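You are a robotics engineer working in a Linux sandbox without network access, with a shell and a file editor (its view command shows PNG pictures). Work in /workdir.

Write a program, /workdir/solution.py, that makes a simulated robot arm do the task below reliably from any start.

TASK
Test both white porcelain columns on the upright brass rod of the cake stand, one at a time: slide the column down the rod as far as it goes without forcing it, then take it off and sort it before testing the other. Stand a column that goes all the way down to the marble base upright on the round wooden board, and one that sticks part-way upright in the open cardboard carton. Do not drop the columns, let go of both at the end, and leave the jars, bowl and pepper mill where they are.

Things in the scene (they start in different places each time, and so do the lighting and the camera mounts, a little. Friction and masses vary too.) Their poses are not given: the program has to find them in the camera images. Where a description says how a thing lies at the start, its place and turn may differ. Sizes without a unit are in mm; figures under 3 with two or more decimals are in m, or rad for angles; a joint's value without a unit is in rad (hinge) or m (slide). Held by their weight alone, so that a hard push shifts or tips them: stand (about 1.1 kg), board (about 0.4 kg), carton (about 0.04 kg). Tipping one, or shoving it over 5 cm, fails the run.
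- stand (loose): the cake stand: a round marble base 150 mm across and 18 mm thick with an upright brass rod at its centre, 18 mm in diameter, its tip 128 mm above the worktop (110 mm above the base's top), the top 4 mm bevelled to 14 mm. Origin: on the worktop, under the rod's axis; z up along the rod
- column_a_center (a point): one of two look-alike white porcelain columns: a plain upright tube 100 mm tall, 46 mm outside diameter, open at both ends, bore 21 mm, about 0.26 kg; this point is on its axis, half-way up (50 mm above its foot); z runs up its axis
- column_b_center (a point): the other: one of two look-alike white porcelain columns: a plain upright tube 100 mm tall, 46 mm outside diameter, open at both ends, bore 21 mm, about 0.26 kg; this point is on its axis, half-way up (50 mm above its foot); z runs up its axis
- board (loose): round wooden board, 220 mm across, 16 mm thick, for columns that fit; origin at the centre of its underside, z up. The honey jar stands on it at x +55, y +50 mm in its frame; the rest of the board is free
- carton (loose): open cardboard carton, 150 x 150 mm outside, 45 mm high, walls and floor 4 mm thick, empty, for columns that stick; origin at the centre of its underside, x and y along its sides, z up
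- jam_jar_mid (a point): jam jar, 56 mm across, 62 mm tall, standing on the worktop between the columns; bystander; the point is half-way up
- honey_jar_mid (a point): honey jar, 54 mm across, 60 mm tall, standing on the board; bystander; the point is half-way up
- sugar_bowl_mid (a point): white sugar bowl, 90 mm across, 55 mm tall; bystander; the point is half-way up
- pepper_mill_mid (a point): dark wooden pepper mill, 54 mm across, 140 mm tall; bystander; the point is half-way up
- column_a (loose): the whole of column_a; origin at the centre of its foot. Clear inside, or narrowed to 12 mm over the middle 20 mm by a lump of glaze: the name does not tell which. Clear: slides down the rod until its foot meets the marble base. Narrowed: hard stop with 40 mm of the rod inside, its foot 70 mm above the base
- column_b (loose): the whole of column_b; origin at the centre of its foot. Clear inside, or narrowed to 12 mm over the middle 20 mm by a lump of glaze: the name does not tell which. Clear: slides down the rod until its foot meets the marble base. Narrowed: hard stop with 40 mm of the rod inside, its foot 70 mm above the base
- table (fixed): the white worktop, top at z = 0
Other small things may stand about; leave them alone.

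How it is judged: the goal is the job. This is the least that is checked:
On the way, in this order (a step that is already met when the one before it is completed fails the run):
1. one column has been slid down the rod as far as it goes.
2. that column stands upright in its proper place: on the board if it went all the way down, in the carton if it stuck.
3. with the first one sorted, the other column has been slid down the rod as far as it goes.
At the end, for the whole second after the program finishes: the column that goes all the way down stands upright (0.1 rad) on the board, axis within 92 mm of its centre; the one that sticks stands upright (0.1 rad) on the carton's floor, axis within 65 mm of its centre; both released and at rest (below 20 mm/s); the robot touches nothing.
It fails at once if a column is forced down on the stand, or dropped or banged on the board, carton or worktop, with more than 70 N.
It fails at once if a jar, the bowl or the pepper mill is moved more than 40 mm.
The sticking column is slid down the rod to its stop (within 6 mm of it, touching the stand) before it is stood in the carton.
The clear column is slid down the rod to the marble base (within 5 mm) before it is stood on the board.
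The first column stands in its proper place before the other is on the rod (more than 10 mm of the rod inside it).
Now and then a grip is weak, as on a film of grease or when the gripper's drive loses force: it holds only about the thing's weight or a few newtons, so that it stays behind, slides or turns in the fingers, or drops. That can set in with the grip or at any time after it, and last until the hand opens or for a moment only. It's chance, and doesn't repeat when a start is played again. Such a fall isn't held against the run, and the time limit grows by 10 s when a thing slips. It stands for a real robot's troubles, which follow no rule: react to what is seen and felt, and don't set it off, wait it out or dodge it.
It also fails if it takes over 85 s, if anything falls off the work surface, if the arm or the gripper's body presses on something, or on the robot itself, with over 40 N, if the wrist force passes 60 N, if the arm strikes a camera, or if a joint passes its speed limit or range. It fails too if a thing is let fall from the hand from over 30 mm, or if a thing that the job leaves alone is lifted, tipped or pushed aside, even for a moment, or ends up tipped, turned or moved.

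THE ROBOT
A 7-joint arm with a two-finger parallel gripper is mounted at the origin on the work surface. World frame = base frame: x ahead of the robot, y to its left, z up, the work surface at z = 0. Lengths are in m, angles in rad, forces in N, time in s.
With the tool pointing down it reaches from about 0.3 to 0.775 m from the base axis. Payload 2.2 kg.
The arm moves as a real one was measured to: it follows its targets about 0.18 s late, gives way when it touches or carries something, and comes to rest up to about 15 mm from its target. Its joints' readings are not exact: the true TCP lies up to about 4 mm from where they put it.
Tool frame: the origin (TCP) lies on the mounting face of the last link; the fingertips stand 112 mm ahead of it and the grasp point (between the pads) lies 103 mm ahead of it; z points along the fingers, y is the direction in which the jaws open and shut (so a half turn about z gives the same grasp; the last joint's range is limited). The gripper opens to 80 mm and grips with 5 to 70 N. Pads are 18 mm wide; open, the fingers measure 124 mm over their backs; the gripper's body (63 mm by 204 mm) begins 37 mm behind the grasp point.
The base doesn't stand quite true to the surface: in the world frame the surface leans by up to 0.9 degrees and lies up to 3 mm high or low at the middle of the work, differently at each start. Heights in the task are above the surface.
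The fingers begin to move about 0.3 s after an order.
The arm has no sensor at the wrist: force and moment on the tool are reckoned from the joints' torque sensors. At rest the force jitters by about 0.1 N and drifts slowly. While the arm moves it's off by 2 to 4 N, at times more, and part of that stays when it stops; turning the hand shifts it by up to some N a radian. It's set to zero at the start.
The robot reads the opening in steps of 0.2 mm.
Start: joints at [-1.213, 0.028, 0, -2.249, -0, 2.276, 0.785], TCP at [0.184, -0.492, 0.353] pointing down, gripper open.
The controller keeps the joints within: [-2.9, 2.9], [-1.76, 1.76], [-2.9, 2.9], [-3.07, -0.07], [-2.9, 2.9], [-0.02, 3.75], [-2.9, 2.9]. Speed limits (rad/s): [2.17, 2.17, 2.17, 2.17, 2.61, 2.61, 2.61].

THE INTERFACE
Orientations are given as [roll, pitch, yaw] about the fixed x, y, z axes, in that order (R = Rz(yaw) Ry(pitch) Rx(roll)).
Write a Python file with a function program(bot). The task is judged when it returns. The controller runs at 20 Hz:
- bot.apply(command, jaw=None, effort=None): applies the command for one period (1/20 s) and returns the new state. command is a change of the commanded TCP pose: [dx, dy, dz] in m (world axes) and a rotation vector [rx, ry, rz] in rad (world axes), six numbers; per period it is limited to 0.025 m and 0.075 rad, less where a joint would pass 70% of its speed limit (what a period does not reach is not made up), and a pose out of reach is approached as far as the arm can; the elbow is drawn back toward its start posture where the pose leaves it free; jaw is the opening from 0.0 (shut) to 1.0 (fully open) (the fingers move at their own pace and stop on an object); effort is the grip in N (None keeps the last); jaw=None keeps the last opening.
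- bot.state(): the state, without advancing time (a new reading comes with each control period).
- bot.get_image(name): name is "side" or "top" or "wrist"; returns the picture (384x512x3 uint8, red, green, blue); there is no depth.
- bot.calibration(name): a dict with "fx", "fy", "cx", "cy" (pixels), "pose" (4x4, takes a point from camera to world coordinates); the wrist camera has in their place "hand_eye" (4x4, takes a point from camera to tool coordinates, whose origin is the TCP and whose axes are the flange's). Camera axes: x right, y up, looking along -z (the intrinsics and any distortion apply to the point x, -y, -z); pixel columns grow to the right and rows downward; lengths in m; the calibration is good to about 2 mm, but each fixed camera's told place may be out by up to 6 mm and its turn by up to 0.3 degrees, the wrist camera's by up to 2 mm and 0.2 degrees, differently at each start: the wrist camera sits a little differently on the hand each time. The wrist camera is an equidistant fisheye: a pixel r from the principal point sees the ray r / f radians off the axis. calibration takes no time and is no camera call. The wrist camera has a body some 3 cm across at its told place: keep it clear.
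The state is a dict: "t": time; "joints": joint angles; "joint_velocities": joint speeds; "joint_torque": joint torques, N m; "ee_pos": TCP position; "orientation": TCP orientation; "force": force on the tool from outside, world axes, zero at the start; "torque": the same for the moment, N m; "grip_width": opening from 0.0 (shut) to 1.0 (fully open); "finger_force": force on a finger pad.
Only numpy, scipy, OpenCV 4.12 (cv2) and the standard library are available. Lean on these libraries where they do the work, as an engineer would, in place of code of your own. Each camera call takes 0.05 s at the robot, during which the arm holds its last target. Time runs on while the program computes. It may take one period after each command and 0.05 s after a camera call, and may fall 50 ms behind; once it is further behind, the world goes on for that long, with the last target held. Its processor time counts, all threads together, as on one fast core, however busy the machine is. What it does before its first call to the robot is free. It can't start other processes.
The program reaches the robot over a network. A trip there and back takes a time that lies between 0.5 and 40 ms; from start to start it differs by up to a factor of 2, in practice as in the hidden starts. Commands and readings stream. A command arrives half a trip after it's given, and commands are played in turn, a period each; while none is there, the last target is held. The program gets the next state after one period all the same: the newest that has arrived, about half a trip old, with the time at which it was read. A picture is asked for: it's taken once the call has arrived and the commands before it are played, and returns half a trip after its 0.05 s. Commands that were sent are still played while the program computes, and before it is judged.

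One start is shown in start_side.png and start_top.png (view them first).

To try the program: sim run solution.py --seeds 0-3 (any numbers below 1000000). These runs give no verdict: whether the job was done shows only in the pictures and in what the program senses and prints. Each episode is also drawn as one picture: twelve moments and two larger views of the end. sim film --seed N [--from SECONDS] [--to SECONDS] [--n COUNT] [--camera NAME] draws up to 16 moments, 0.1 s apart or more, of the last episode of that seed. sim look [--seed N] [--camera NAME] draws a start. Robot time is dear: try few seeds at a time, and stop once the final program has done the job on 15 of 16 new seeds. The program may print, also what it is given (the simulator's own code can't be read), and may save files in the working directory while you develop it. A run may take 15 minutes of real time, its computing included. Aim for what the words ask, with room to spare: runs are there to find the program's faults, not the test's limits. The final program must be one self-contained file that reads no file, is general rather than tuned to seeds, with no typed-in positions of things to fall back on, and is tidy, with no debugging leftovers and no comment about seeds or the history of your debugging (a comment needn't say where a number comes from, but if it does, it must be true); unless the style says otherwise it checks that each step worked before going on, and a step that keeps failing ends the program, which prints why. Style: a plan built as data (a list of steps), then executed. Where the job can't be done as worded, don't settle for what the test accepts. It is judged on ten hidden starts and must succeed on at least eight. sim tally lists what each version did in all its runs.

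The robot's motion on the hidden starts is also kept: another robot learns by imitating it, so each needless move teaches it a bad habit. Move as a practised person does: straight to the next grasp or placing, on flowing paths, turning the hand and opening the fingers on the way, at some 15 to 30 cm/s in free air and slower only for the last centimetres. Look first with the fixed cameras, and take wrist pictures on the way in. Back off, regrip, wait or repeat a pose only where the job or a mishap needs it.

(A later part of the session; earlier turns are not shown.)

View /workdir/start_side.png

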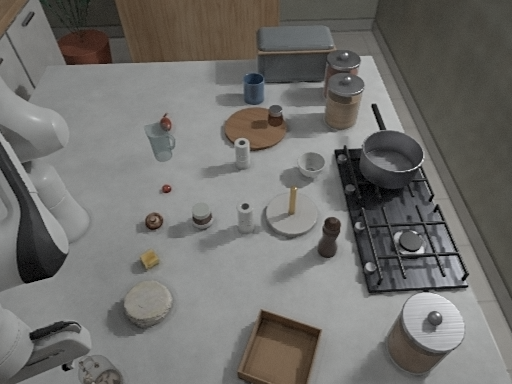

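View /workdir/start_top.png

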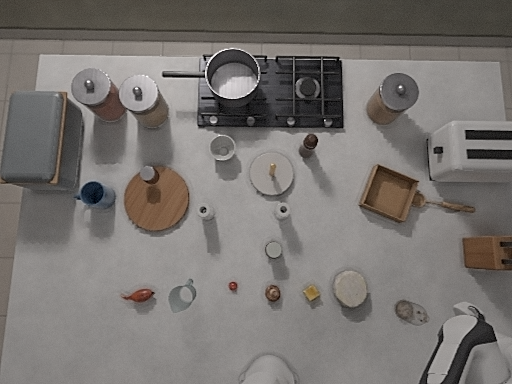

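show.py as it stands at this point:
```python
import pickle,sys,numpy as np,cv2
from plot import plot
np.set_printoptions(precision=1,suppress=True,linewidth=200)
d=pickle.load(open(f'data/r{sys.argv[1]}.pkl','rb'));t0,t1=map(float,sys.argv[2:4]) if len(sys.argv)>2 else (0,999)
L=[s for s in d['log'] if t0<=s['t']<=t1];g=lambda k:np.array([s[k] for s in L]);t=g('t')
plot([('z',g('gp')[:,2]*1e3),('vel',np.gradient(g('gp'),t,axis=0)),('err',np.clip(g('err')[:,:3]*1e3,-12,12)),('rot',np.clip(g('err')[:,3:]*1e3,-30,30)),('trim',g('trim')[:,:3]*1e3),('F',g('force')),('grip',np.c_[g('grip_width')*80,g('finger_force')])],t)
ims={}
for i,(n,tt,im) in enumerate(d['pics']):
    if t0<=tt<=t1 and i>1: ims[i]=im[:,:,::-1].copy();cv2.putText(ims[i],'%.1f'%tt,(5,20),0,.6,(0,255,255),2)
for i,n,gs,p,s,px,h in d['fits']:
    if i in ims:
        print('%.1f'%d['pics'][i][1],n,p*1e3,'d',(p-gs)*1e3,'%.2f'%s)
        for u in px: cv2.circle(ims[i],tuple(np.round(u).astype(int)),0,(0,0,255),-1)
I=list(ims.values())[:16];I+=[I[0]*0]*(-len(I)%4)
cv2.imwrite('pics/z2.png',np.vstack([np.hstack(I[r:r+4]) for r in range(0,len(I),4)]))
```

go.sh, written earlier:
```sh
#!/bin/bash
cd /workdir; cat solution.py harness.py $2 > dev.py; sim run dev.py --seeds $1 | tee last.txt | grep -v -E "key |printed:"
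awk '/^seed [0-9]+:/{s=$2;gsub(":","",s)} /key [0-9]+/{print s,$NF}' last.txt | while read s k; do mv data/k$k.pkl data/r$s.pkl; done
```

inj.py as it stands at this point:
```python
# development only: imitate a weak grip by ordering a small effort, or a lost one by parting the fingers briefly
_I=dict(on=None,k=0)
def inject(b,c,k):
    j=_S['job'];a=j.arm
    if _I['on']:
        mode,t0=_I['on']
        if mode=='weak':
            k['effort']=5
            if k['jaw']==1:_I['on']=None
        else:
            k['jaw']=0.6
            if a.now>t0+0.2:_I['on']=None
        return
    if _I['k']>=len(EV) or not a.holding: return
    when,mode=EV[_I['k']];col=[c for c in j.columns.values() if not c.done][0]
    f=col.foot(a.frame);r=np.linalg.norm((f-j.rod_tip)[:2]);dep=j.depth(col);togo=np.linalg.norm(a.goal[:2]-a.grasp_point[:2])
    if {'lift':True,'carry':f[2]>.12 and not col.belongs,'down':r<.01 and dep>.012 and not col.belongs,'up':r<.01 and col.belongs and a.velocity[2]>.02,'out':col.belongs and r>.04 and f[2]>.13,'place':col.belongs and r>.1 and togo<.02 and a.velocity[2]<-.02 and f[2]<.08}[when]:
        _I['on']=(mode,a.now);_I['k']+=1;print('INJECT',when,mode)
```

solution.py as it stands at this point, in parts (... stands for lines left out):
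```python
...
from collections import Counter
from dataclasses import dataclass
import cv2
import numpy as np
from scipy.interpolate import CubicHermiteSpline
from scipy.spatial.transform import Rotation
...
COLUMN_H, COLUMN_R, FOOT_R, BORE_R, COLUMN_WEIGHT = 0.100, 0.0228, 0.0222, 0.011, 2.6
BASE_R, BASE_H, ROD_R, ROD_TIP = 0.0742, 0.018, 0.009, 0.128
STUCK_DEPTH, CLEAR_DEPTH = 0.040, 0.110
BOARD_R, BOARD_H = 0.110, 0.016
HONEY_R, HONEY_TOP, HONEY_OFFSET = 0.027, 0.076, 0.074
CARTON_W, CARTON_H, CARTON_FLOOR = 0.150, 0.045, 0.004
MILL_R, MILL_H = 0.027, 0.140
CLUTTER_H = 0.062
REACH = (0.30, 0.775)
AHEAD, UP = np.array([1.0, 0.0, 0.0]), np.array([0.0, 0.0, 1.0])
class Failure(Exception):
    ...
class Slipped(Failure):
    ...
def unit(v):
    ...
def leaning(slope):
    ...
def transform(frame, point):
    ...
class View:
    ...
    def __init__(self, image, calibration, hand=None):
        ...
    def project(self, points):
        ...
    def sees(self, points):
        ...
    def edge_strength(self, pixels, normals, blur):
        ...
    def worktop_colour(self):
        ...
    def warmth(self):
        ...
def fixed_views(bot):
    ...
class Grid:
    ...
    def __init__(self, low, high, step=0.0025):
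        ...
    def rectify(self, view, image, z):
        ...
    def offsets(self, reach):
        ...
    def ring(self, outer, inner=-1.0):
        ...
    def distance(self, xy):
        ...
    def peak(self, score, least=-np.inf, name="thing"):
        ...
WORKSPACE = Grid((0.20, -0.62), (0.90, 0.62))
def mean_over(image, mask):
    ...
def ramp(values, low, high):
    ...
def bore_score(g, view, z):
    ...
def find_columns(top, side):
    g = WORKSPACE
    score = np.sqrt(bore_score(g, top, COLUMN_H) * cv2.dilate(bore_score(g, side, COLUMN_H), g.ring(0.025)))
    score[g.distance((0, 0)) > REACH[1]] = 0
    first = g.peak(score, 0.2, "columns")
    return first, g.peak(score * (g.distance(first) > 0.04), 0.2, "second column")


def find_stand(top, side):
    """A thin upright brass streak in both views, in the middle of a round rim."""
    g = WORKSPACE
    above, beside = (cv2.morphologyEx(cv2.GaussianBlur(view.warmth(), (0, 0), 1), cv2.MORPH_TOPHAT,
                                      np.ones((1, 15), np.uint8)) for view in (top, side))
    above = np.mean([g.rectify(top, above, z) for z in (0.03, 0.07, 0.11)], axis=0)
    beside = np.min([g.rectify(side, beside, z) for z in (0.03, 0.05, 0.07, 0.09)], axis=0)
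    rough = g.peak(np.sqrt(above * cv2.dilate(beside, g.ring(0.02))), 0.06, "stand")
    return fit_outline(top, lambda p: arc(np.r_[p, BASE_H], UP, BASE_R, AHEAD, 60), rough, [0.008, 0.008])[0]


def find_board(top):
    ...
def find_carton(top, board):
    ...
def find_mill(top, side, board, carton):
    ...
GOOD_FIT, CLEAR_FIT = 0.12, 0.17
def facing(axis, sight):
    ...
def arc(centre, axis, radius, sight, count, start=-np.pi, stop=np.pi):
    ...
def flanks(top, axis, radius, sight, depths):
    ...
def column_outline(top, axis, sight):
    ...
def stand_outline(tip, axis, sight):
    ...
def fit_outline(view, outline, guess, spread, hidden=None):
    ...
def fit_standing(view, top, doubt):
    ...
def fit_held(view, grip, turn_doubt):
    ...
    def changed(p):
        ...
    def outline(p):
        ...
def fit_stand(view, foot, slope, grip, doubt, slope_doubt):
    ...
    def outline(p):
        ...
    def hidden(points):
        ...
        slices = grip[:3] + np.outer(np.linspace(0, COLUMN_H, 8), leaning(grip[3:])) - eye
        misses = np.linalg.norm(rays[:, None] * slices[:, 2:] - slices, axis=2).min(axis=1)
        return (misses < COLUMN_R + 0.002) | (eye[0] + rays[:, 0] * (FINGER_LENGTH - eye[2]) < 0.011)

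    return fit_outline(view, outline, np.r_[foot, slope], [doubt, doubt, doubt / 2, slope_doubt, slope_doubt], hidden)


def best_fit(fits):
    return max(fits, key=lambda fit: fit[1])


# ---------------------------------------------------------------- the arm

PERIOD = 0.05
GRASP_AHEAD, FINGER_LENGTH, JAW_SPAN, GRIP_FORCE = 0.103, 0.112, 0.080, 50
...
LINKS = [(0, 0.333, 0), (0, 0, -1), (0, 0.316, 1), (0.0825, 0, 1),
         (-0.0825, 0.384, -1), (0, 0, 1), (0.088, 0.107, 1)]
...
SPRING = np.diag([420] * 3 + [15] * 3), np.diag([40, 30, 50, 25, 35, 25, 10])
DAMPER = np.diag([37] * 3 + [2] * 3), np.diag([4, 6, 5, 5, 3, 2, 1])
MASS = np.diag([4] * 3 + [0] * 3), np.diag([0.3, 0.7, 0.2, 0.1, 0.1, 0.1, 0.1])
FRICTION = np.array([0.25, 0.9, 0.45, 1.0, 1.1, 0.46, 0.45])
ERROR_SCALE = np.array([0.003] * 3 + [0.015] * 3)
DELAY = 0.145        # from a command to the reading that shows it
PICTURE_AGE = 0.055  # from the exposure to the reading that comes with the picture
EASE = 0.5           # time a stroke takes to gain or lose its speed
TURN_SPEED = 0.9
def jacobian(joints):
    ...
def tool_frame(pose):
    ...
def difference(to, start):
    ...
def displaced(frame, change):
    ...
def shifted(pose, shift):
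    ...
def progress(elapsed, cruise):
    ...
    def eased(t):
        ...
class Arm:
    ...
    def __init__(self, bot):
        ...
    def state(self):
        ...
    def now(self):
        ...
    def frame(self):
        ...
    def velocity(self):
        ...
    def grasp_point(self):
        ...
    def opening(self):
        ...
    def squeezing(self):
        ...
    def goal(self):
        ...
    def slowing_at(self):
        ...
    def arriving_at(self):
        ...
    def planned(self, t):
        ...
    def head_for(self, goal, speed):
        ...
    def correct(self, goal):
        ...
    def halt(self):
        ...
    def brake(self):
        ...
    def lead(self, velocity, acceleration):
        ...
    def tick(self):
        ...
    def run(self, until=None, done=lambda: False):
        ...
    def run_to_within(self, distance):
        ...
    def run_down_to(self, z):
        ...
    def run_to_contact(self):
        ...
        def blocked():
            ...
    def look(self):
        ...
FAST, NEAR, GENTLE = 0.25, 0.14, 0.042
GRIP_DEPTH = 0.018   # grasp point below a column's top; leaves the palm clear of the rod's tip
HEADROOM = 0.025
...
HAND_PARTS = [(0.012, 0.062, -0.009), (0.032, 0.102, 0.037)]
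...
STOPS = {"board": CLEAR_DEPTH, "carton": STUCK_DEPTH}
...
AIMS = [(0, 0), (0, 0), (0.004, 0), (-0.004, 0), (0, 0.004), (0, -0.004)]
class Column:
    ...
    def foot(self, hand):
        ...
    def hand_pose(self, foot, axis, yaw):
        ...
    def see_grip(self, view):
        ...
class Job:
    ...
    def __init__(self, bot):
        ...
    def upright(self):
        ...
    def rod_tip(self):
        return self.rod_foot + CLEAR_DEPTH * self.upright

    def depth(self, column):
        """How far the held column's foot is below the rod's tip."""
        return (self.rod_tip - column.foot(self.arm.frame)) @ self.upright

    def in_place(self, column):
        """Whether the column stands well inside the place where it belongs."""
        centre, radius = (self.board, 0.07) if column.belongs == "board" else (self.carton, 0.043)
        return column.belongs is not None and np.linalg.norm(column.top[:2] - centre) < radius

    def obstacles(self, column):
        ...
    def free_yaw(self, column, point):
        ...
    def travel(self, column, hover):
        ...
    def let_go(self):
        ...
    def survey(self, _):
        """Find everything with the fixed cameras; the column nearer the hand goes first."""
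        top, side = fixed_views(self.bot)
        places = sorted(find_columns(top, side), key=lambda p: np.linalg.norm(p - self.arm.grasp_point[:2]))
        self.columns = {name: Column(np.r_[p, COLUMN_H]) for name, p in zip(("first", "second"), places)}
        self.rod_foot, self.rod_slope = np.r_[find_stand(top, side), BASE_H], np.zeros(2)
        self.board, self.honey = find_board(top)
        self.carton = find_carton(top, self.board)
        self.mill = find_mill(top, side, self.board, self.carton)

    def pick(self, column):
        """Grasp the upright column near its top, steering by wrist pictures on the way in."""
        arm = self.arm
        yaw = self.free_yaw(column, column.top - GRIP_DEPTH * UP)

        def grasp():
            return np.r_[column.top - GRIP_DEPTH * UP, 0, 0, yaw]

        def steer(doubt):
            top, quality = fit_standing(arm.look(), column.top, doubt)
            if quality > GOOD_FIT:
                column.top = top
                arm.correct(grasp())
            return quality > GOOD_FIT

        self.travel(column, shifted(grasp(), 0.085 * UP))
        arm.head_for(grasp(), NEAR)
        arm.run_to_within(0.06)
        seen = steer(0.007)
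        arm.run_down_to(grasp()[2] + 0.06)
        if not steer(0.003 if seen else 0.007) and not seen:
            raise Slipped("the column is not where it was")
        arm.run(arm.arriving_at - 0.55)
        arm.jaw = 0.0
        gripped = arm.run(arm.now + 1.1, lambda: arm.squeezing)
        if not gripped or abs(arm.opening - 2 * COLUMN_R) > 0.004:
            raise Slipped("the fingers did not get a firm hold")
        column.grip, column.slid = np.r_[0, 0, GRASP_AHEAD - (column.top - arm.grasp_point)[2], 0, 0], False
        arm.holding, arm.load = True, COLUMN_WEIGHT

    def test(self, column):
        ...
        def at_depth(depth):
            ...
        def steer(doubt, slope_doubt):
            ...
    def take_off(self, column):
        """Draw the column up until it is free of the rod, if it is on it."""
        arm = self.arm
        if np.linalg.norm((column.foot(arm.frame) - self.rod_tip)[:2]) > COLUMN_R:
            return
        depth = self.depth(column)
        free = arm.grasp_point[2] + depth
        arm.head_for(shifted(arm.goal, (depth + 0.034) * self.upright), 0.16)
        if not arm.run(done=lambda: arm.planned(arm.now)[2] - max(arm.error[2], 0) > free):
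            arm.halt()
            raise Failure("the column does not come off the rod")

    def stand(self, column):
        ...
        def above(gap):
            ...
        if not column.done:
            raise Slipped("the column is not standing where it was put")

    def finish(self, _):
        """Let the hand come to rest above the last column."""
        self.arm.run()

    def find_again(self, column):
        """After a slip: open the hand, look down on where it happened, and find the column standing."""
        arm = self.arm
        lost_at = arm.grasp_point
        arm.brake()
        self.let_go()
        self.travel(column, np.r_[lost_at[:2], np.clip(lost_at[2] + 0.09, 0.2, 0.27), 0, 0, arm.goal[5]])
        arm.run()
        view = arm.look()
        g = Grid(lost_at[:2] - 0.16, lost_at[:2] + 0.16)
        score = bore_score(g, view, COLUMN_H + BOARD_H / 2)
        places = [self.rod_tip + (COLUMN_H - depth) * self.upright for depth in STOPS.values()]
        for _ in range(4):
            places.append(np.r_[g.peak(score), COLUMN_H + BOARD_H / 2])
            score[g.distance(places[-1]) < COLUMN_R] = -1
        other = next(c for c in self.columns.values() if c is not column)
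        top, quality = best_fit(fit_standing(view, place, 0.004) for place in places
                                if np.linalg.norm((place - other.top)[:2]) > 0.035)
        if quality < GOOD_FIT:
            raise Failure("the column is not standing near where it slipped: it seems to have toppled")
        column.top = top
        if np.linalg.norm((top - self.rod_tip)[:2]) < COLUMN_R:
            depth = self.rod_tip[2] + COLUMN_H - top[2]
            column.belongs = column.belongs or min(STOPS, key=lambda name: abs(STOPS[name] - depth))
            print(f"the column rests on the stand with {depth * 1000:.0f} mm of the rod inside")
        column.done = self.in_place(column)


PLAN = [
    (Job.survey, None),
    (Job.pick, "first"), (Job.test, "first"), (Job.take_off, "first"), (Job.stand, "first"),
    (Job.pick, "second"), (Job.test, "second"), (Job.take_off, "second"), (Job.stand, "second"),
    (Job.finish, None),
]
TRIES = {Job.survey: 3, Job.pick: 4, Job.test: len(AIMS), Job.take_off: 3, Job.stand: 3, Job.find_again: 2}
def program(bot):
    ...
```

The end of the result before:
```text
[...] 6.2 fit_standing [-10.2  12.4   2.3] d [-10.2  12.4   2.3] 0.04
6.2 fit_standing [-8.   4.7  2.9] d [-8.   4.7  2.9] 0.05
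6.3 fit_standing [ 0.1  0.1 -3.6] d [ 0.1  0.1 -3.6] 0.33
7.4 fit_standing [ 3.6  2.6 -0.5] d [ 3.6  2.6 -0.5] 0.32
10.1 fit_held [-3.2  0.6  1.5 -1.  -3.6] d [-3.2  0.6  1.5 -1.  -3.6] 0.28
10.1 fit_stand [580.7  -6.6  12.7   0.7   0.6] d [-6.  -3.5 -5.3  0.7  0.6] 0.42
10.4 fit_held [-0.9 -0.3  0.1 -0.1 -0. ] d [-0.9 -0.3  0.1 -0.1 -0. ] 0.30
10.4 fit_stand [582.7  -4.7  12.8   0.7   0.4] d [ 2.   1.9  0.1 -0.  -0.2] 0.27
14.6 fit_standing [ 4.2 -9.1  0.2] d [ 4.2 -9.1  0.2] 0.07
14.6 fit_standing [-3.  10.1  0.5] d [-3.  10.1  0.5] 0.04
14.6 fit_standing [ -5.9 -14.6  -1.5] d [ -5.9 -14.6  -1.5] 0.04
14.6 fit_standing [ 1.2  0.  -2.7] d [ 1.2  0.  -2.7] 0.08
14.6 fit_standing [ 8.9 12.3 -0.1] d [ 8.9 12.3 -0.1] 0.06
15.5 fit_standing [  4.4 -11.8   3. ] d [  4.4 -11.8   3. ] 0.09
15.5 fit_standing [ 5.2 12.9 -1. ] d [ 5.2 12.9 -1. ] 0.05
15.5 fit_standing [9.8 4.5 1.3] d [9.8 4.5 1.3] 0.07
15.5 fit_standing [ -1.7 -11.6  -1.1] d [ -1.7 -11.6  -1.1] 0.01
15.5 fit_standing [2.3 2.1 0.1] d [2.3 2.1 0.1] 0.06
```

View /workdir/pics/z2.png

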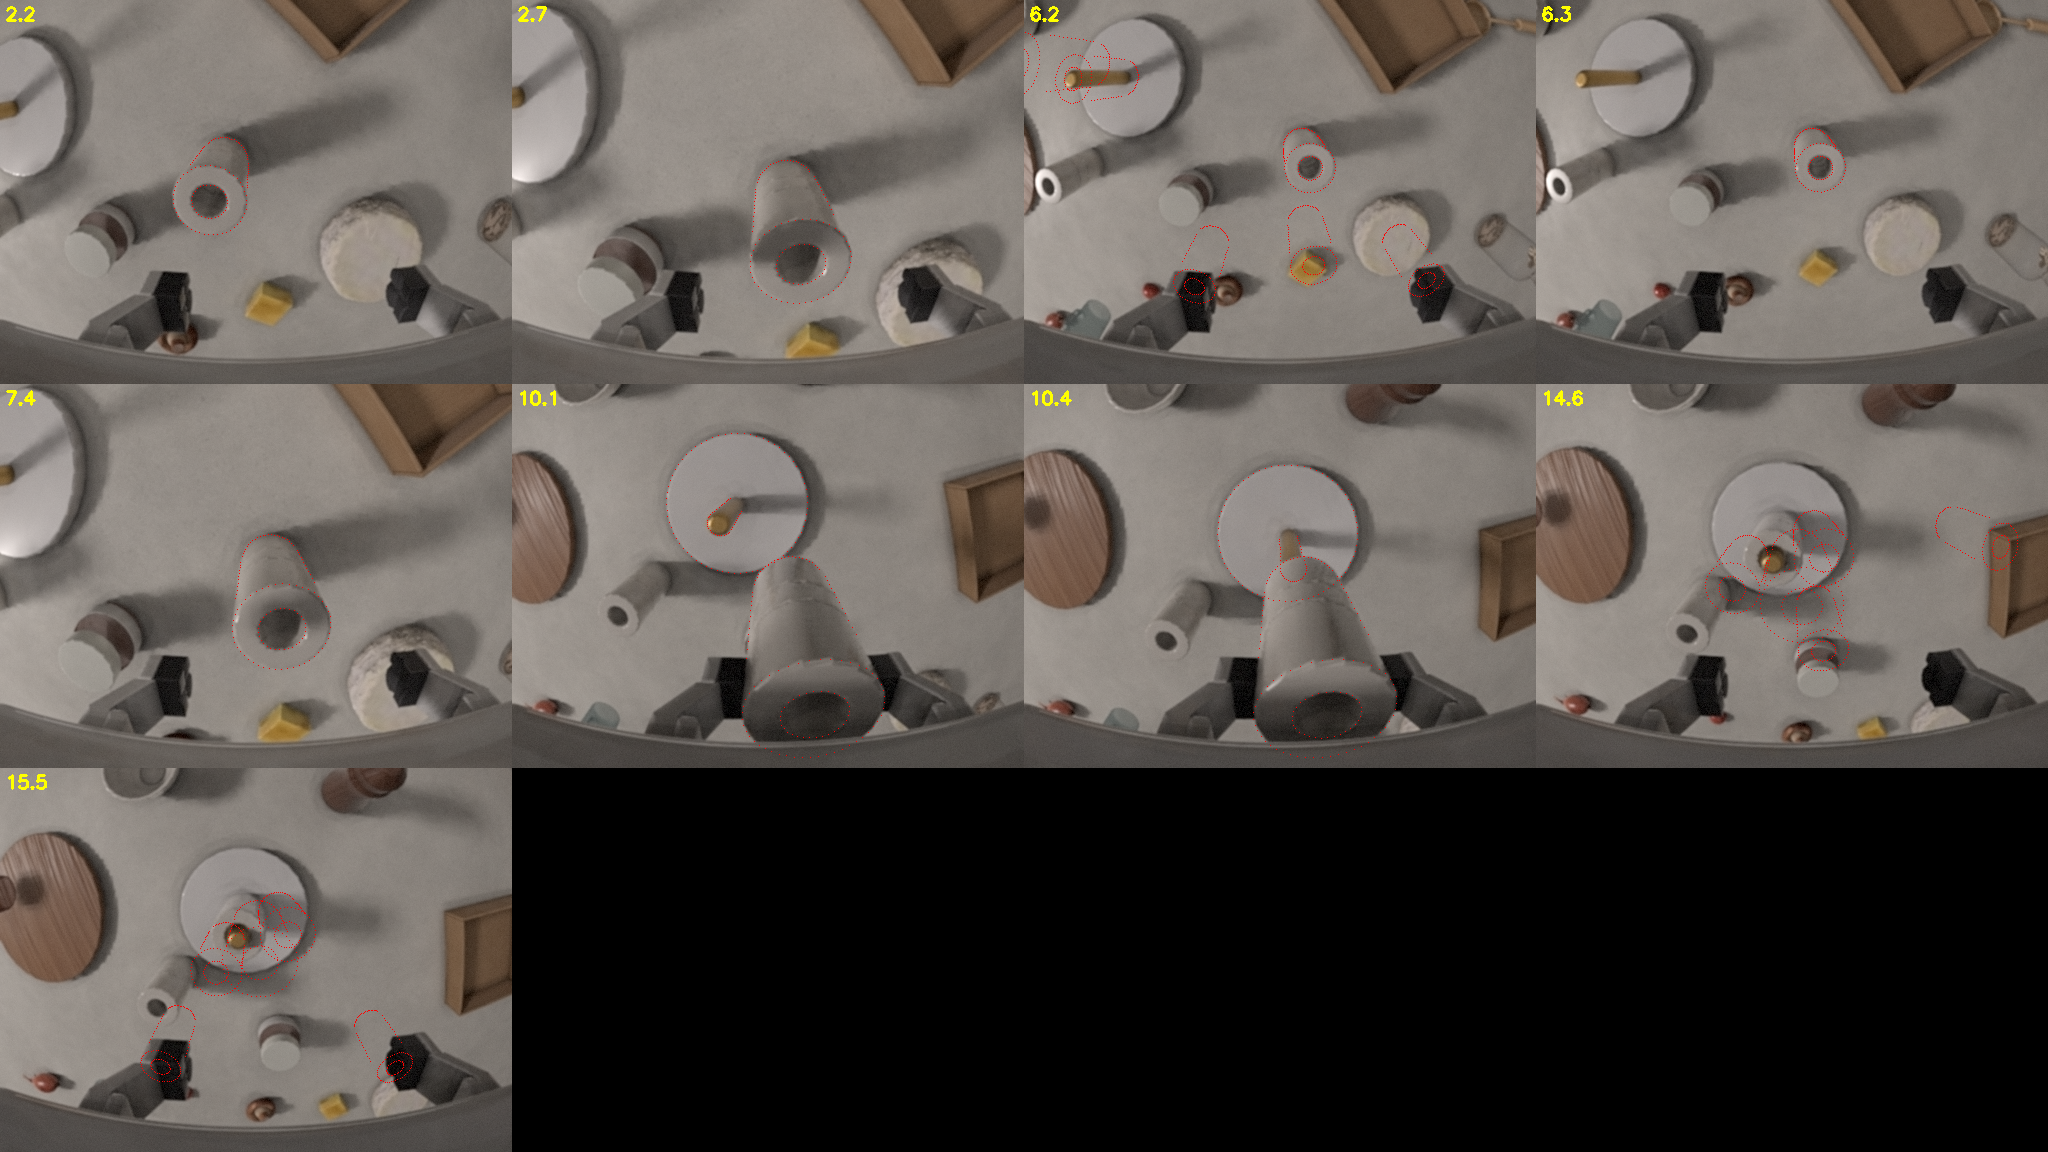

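```bash
cd /workdir; python3 - <<'E'
s=open('solution.py').read()
def rep(a,b):
    global s
    assert s.count(a)==1,(a,s.count(a)); s=s.replace(a,b)
a=s.index('    def find_again');b=s.index('PLAN = [')
s=s[:a]+'''    def find_again(self, column):
        """After a slip: open the hand, look down on where it happened, and find the column upright."""
        arm = self.arm
        lost_at = arm.grasp_point
        over_rod = self.at_rod(lost_at)
        arm.brake()
        self.let_go()
        self.travel(column, np.r_[lost_at[:2], np.clip(lost_at[2] + 0.09, 0.2, 0.26), 0, 0, arm.goal[5]])
        arm.run()
        view = arm.look()
        foot, quality = fit_base(view, self.rod_foot, 0.015)
        if quality > CLEAR_FIT:
            self.rod_foot = foot
        other = next(c for c in self.columns.values() if c is not column)
        top, quality = find_standing(view, lost_at[:2], other.top[:2])
        place = None
        if quality < GOOD_FIT or self.at_rod(top):
            place = self.read_rod(view) if over_rod else None
            if place is None:
                raise Failure("the column is not standing near where it slipped: it seems to have toppled")
            top = self.rod_tip + (COLUMN_H - STOPS[place]) * self.upright
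            print(f"the column has slid down the rod by its own weight: it goes to the {place}")
        column.top, column.belongs = top, column.belongs or place
        column.done = self.in_place(column)


'''+s[b:]
rep('''def best_fit(fits):
    return max(fits, key=lambda fit: fit[1])
''','''def fit_base(view, foot, doubt):
    """The rod's foot, from the marble base's rim alone, and the quality of the fit."""
    xy, quality = fit_outline(view, lambda p: arc(np.r_[p, foot[2]], UP, BASE_R, AHEAD, 72), foot[:2], [doubt, doubt])
    return np.r_[xy, foot[2]], quality


def best_fit(fits):
    return max(fits, key=lambda fit: fit[1])


def find_standing(view, around, taken):
    """The top of the likeliest upright column around a place, but for the one at `taken`, and its quality."""
    g, z = Grid(around - 0.16, around + 0.16), COLUMN_H + BOARD_H / 2
    score = np.where(g.distance(taken) > 0.035, bore_score(g, view, z), -1)
    fits = []
    for _ in range(5):
        place = g.peak(score)
        score[g.distance(place) < COLUMN_R] = -1
        fits.append(fit_standing(view, np.r_[place, z], 0.004))
    return best_fit(fits)
''')
rep("fit_outline(top, lambda p: arc(np.r_[p, BASE_H], UP, BASE_R, AHEAD, 60), rough, [0.008, 0.008])[0]","fit_base(top, np.r_[rough, BASE_H], 0.008)[0]")
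rep("np.r_[find_stand(top, side), BASE_H]","find_stand(top, side)")
rep('''    def in_place(self''','''    def at_rod(self, point):
        return np.linalg.norm((point - self.rod_tip)[:2]) < COLUMN_R

    def read_rod(self, view):
        """Where the column resting on the rod belongs, from the brass left showing; None if the rod is bare."""
        points = self.rod_tip - np.outer([0.002, 0.06], self.upright)
        warmth = view.warmth()
        tip, middle = (cv2.getRectSubPix(warmth, (7, 7), tuple(p)).mean() > 0.09 for p in view.project(points))
        if not tip:
            return "carton"
        return None if middle else "board"

    def in_place(self''')
rep("if np.linalg.norm((column.foot(arm.frame) - self.rod_tip)[:2]) > COLUMN_R:","if not self.at_rod(column.foot(arm.frame)):")
rep("        seen = steer(0.007)\n","        seen = self.at_rod(column.top) or steer(0.007)\n")
open('solution.py','w').write(s)
E
(cat inj.py; echo "EV=[('up','drop'),('place','drop'),('down','drop'),('out','drop')]") > i1.py; ./go.sh 3 i1.py
(cat inj.py; echo "EV=[('down','weak'),('place','weak'),('down','weak'),('out','weak')]") > i2.py; ./go.sh 8 i2.py
(cat inj.py; echo "EV=[('carry','drop'),('out','drop')]") > i3.py; ./go.sh 11 i3.py
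```

```text
seed 3: ran (33.9 s, 0.4 s of it while the program computed)
  peaks (forces smoothed over 0.04 s; joint_speed as a share of its limit): {'wrist_N': 10.53, 'joint_speed': 0.33}
    9.0 the column took 110 mm of the rod: it goes to the board
    9.3 INJECT up drop
    10.1 stand: the column slipped out of the fingers
    11.9 the column has slid down the rod by its own weight: it goes to the board
    16.8 INJECT place drop
    24.0 INJECT down drop
    24.8 the column took 39 mm of the rod: it goes to the carton
    25.9 INJECT out drop
    26.8 stand: the column slipped out of the fingers
    30.2 pick: the column is not where it was
    31.5 find_again: the column is not standing near where it slipped: it seems to have toppled
    32.4 find_again: the column is not standing near where it slipped: it seems to have toppled
    32.4 giving up: find_again keeps failing
seed 3 drawn, picture: /workdir/pics/film_31_3.png
1 run
seed 8: ran (33.27 s, 0.4 s of it while the program computed)
  peaks (forces smoothed over 0.04 s; joint_speed as a share of its limit): {'wrist_N': 8.18, 'joint_speed': 0.29}
    7.5 INJECT down weak
    9.2 the column took 109 mm of the rod: it goes to the board
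    9.2 test: the grip is weak: regripping while the rod holds the column
    10.9 the column has slid down the rod by its own weight: it goes to the board
    15.5 INJECT place weak
    22.9 INJECT down weak
    23.7 the column took 39 mm of the rod: it goes to the carton
    23.7 test: the grip is weak: regripping while the rod holds the column
    25.3 the column has slid down the rod by its own weight: it goes to the carton
    28.1 INJECT out weak
    31.8 both columns are tested and sorted
seed 8 drawn, picture: /workdir/pics/film_32_8.png
1 run
seed 11: ran (9.61 s, 0.4 s of it while the program computed)
  peaks (forces smoothed over 0.04 s; joint_speed as a share of its limit): {'wrist_N': 4.0, 'joint_speed': 0.34}
    4.5 INJECT carry drop
    5.5 test: the column slipped out of the fingers
    7.3 find_again: the column is not standing near where it slipped: it seems to have toppled
    8.1 find_again: the column is not standing near where it slipped: it seems to have toppled
    8.1 giving up: find_again keeps failing
seed 11 drawn, picture: /workdir/pics/film_33_11.png
1 run
```

```bash
cd /workdir; python3 show.py 3 24 40; cp pics/z2.png pics/z3.png; python3 show.py 11 4 12 >/dev/null; sim film --seed 11 --from 4.8 --to 6.3 --n 12 --camera wrist
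```

View /workdir/pics/z3.png

View /workdir/pics/film_33_11.png

```text
24.8 fit_held [-12.5   0.4  -1.    0.2  -6.4] d [-12.5   0.4  -1.    0.2  -6.4] 0.26
28.7 fit_base [581.7  -5.5] d [-1.4 -2. ] 0.32
28.7 fit_standing [7.4 1.1 2.9] d [7.4 1.1 2.9] 0.13
28.7 fit_standing [0.6 6.1 1.3] d [0.6 6.1 1.3] 0.09
28.7 fit_standing [-15.8  -1.8   0.7] d [-15.8  -1.8   0.7] 0.02
28.7 fit_standing [ 5.7  8.6 -3.2] d [ 5.7  8.6 -3.2] 0.05
28.7 fit_standing [-6.4  2.3  1.5] d [-6.4  2.3  1.5] 0.03
29.8 fit_standing [-5.4 16.1 -2.8] d [-5.4 16.1 -2.8] 0.04
30.2 fit_standing [-3.7  6.9 -5.2] d [-3.7  6.9 -5.2] 0.04
31.5 fit_base [582.2  -3.3] d [0.5 2.2] 0.38
31.5 fit_standing [ 3.3  7.3 -1.2] d [ 3.3  7.3 -1.2] 0.03
31.5 fit_standing [ 0.8  5.5 -1.6] d [ 0.8  5.5 -1.6] 0.06
31.5 fit_standing [-6.7  3.7 -0.1] d [-6.7  3.7 -0.1] 0.11
31.5 fit_standing [11.8 13.4 -1.5] d [11.8 13.4 -1.5] 0.06
31.5 fit_standing [-10.1  10.4   2.8] d [-10.1  10.4   2.8] 0.05
32.4 fit_base [581.8  -4.4] d [-0.5 -1.1] 0.40
32.4 fit_standing [ 1.2  2.9 -1.1] d [ 1.2  2.9 -1.1] 0.03
32.4 fit_standing [-3.3 -5.6 -2.5] d [-3.3 -5.6 -2.5] 0.07
32.4 fit_standing [ 0.   8.2 -1.6] d [ 0.   8.2 -1.6] 0.02
32.4 fit_standing [-1.2  3.7  0.8] d [-1.2  3.7  0.8] 0.09
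32.4 fit_standing [-13.   -9.7   4.1] d [-13.   -9.7   4.1] 0.05
picture: /workdir/pics/part_0_11.png
```

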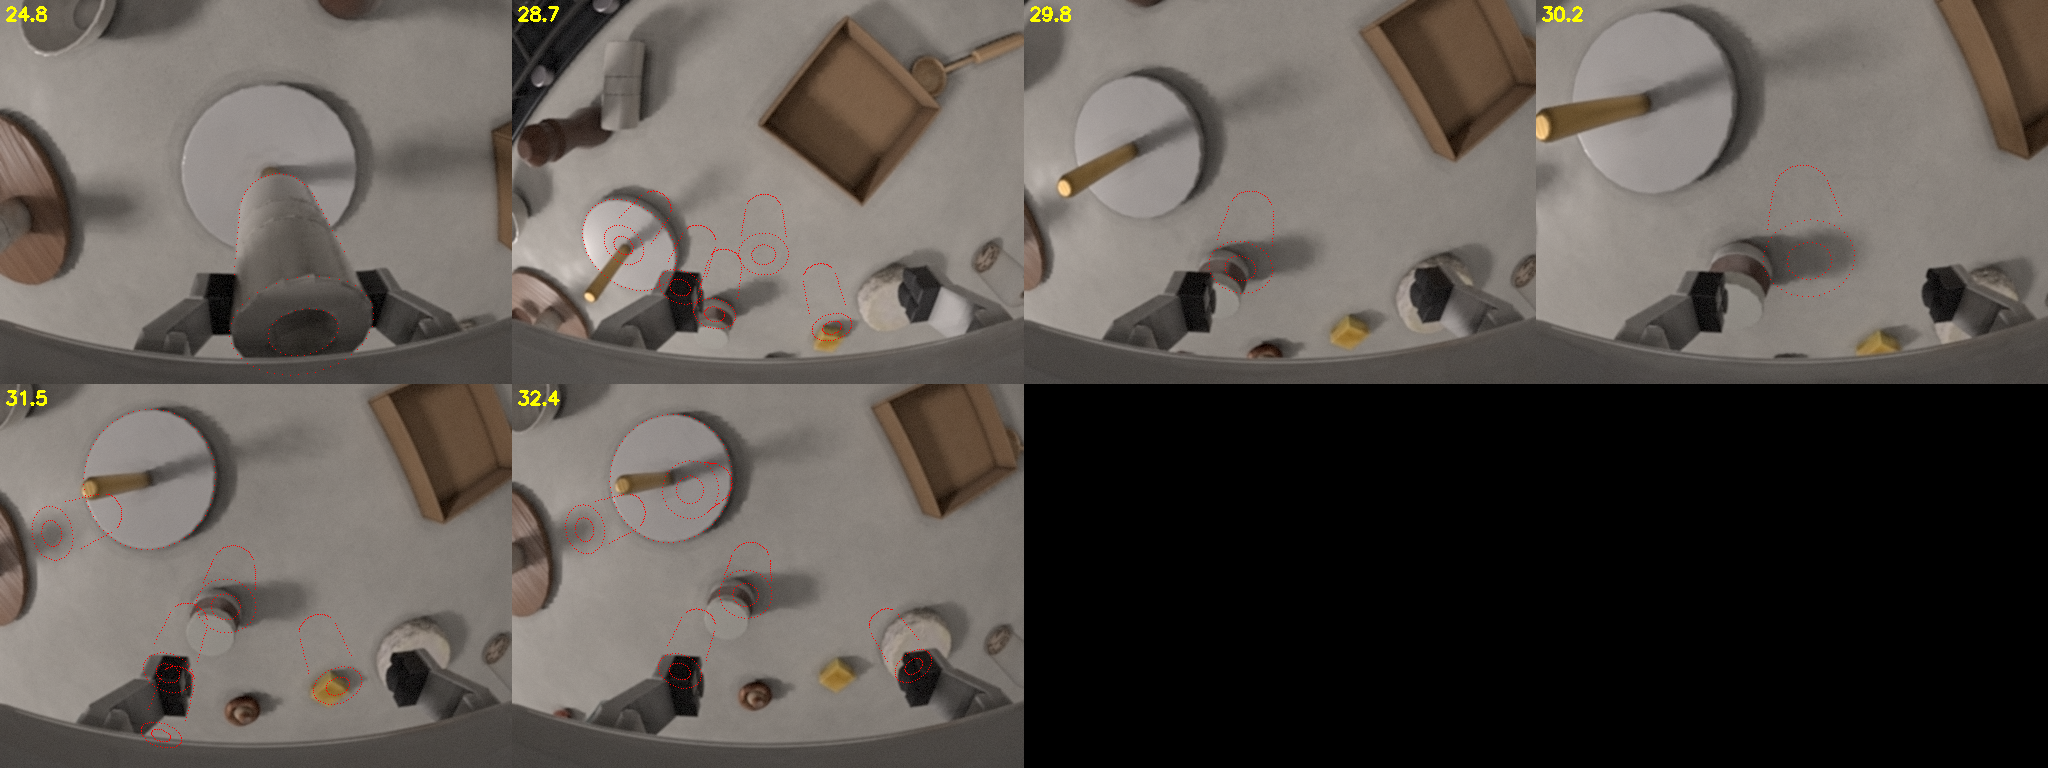

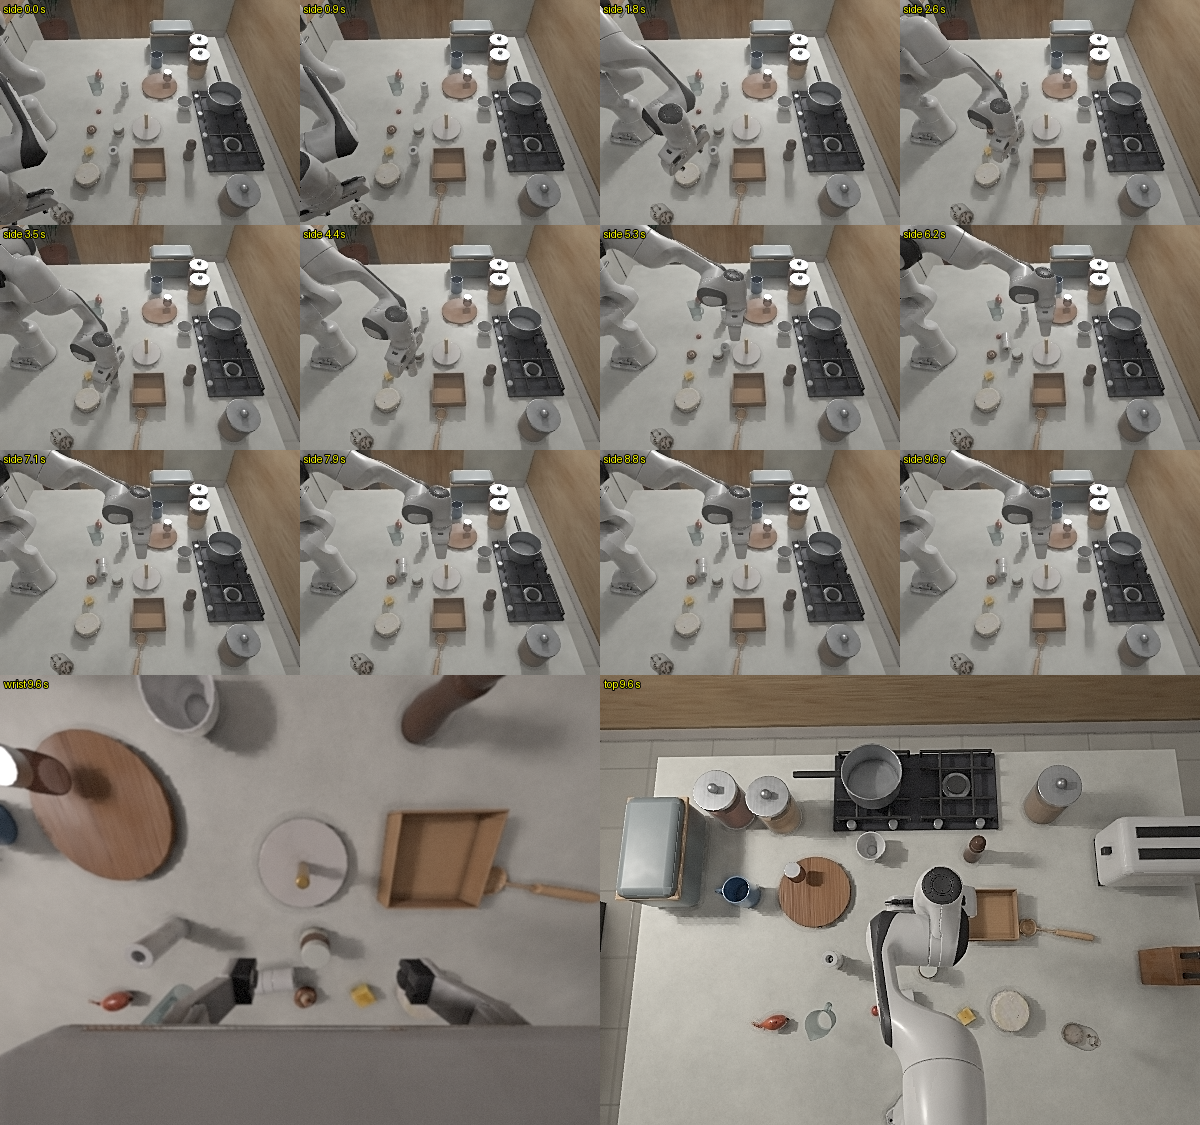

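```bash
cd /workdir; python3 - <<'E'
s=open('solution.py').read()
def rep(a,b):
    global s
    assert s.count(a)==1,(a,s.count(a)); s=s.replace(a,b)
rep("""        over_rod = self.at_rod(lost_at)
""","""        over_rod = np.linalg.norm((lost_at - self.rod_tip)[:2]) < BASE_R
        if over_rod:
            lost_at[:2] = self.rod_tip[:2]
""")
rep("if quality < GOOD_FIT or self.at_rod(top):","if quality < CLEAR_FIT or self.at_rod(top):")
rep("the column has slid down the rod by its own weight: it goes to the {place}","the column rests on the rod as one that goes to the {place}")
open('solution.py','w').write(s)
s=open('inj.py').read()
s=s.replace("        else:\n            k['jaw']=0.6","        elif mode=='loose':\n            if k['jaw']==1:_I['on']=None\n            else:k['jaw']=0.585\n        else:\n            k['jaw']=0.6")
open('inj.py','w').write(s)
E
(cat inj.py; echo "EV=[('down','loose'),('place','loose'),('down','loose'),('up','drop'),('place','loose')]") > i2.py; ./go.sh 10 i2.py; python3 show.py 10 8 40 | grep -v standing
```

View /workdir/pics/z2.png

```text
seed 10: ran (39.68 s, 0.82 s of it while the program computed)
  peaks (forces smoothed over 0.04 s; joint_speed as a share of its limit): {'wrist_N': 13.06, 'joint_speed': 0.46}
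    7.4 INJECT down loose
    8.5 the column took 38 mm of the rod: it goes to the carton
    8.5 test: the grip is weak: regripping while the rod holds the column
    10.1 the column rests on the rod as one that goes to the carton
    14.1 INJECT place loose
    21.8 INJECT down loose
    24.2 the column took 109 mm of the rod: it goes to the board
    24.2 test: the grip is weak: regripping while the rod holds the column
    25.9 the column rests on the rod as one that goes to the board
    27.8 INJECT up drop
    28.5 stand: the column slipped out of the fingers
    30.3 the column rests on the rod as one that goes to the board
    34.9 INJECT place loose
    37.3 stand: the column is not standing where it was put
    38.2 both columns are tested and sorted
seed 10 drawn, picture: /workdir/pics/film_34_10.png
1 run
8.4 fit_held [-3.6  0.2 -0.4 -0.3 -3.7] d [-3.6  0.2 -0.4 -0.3 -3.7] 0.06
8.4 fit_held [-60.   -3.5  -0.8  -0.9   0.7] d [-60.   -3.5  -0.8  -0.9   0.7] 0.09
8.4 fit_held [-123.1   -0.6    0.2    1.4    6.3] d [-123.1   -0.6    0.2    1.4    6.3] 0.10
8.4 fit_held [-81.6  -6.1  -0.6   0.7   6. ] d [-81.6  -6.1  -0.6   0.7   6. ] 0.10
8.4 fit_held [-84.3  -0.8  -0.7   0.7   5.2] d [-84.3  -0.8  -0.7   0.7   5.2] 0.10
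8.4 fit_held [-47.3  -2.3  -1.7   0.7   0.8] d [-47.3  -2.3  -1.7   0.7   0.8] 0.11
8.4 fit_held [-56.3   1.5  -0.9   0.6   1.9] d [-56.3   1.5  -0.9   0.6   1.9] 0.11
8.4 fit_held [-9.6 -4.5  0.1 -0.2 -7.7] d [-9.6 -4.5  0.1 -0.2 -7.7] 0.13
8.4 fit_held [-13.    1.    0.3  -0.3  -7.5] d [-13.    1.    0.3  -0.3  -7.5] 0.13
10.0 fit_base [666.2   0.3] d [-0.1  0.3] 0.33
13.6 fit_held [-6.2  0.8  0.3 -1.2 -9. ] d [-6.2  0.8  0.3 -1.2 -9. ] 0.10
13.6 fit_held [-96.7  -0.7  -0.3  -2.5  -6.8] d [-96.7  -0.7  -0.3  -2.5  -6.8] 0.10
13.6 fit_held [-144.8   -2.2   -1.9    0.4   -1.3] d [-144.8   -2.2   -1.9    0.4   -1.3] 0.08
13.6 fit_held [-147.3    0.1    0.    -1.2    2.1] d [-147.3    0.1    0.    -1.2    2.1] 0.07
13.6 fit_held [-9.6 -4.1 -1.7 -0.5 -5.5] d [-9.6 -4.1 -1.7 -0.5 -5.5] 0.05
13.6 fit_held [-11.5  -0.4   0.2  -1.2 -10. ] d [-11.5  -0.4   0.2  -1.2 -10. ] 0.10
13.6 fit_held [-118.8    1.2    0.3   -1.8   -5.4] d [-118.8    1.2    0.3   -1.8   -5.4] 0.12
13.6 fit_held [-178.7    1.9   -0.5   -1.5    5.5] d [-178.7    1.9   -0.5   -1.5    5.5] 0.07
13.6 fit_held [-122.6   -1.    -1.4   -1.     0.1] d [-122.6   -1.    -1.4   -1.     0.1] 0.08
20.1 fit_held [-14.2   2.7   0.5  -2.2  -5.4] d [-14.2   2.7   0.5  -2.2  -5.4] 0.23
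20.1 fit_stand [665.6   0.9  13.3  17.    4.9] d [-0.6  0.7 -0.4  3.2  3.7] 0.36
20.5 fit_held [-8.6 -0.6  0.8 -0.2  0.1] d [-8.6 -0.6  0.8 -0.2  0.1] 0.25
20.5 fit_stand [666.4   0.2  13.8  16.8   4.7] d [ 0.8 -0.7  0.5 -0.1 -0.2] 0.26
24.1 fit_held [ 3.4 -5.8 -1.   0.1 -5.2] d [ 3.4 -5.8 -1.   0.1 -5.2] 0.13
24.1 fit_held [-72.4   3.2   1.8  -0.9   4.9] d [-72.4   3.2   1.8  -0.9   4.9] 0.11
24.1 fit_held [-29.6  -5.2  -0.8   0.1   0.2] d [-29.6  -5.2  -0.8   0.1   0.2] 0.08
24.1 fit_held [-37.6  -1.7   0.8  -0.6  -0. ] d [-37.6  -1.7   0.8  -0.6  -0. ] 0.10
24.1 fit_held [-35.7   0.7   1.3  -0.9   3.7] d [-35.7   0.7   1.3  -0.9   3.7] 0.11
24.1 fit_held [-4.3 -5.7  0.3 -1.   3. ] d [-4.3 -5.7  0.3 -1.   3. ] 0.15
24.1 fit_held [-9.  -0.4  0.8 -1.   2. ] d [-9.  -0.4  0.8 -1.   2. ] 0.14
24.1 fit_held [33.3 -2.9 -0.7 -0.6  0.2] d [33.3 -2.9 -0.7 -0.6  0.2] 0.13
24.1 fit_held [28.9  2.3 -0.1 -0.8  1. ] d [28.9  2.3 -0.1 -0.8  1. ] 0.13
25.8 fit_base [666.2  -0.2] d [-0.1 -0.4] 0.37
30.2 fit_base [666.1  -1.5] d [-0.2 -1.3] 0.40
34.4 fit_held [-15.2  -0.5   1.3  -2.6   0. ] d [-15.2  -0.5   1.3  -2.6   0. ] 0.25
36.3 fit_held [-0.5 -4.6 -3.1 -0.5 -1.6] d [-0.5 -4.6 -3.1 -0.5 -1.6] 0.09
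36.3 fit_held [-160.8   -5.    -1.9   -1.     1.6] d [-160.8   -5.    -1.9   -1.     1.6] 0.11
36.3 fit_held [-163.2   -5.    -0.7   -1.2    4.2] d [-163.2   -5.    -0.7   -1.2    4.2] 0.14
36.3 fit_held [-165.5    0.1   -1.2   -1.1    3.8] d [-165.5    0.1   -1.2   -1.1    3.8] 0.13
36.3 fit_held [-127.6   -2.3   -1.5   -0.3    1.1] d [-127.6   -2.3   -1.5   -0.3    1.1] 0.10
36.3 fit_held [-81.2  -2.3  -3.3  -0.4   2.9] d [-81.2  -2.3  -3.3  -0.4   2.9] 0.11
36.3 fit_held [-78.5  -2.1  -2.   -0.2   0.5] d [-78.5  -2.1  -2.   -0.2   0.5] 0.12
36.3 fit_held [-67.5  -2.3  -1.2  -0.8   2.1] d [-67.5  -2.3  -1.2  -0.8   2.1] 0.14
36.3 fit_held [-31.9  -1.9  -2.   -0.9   1.2] d [-31.9  -1.9  -2.   -0.9   1.2] 0.12
38.1 fit_base [667.2   0.2] d [1.2 1.7] 0.20
```

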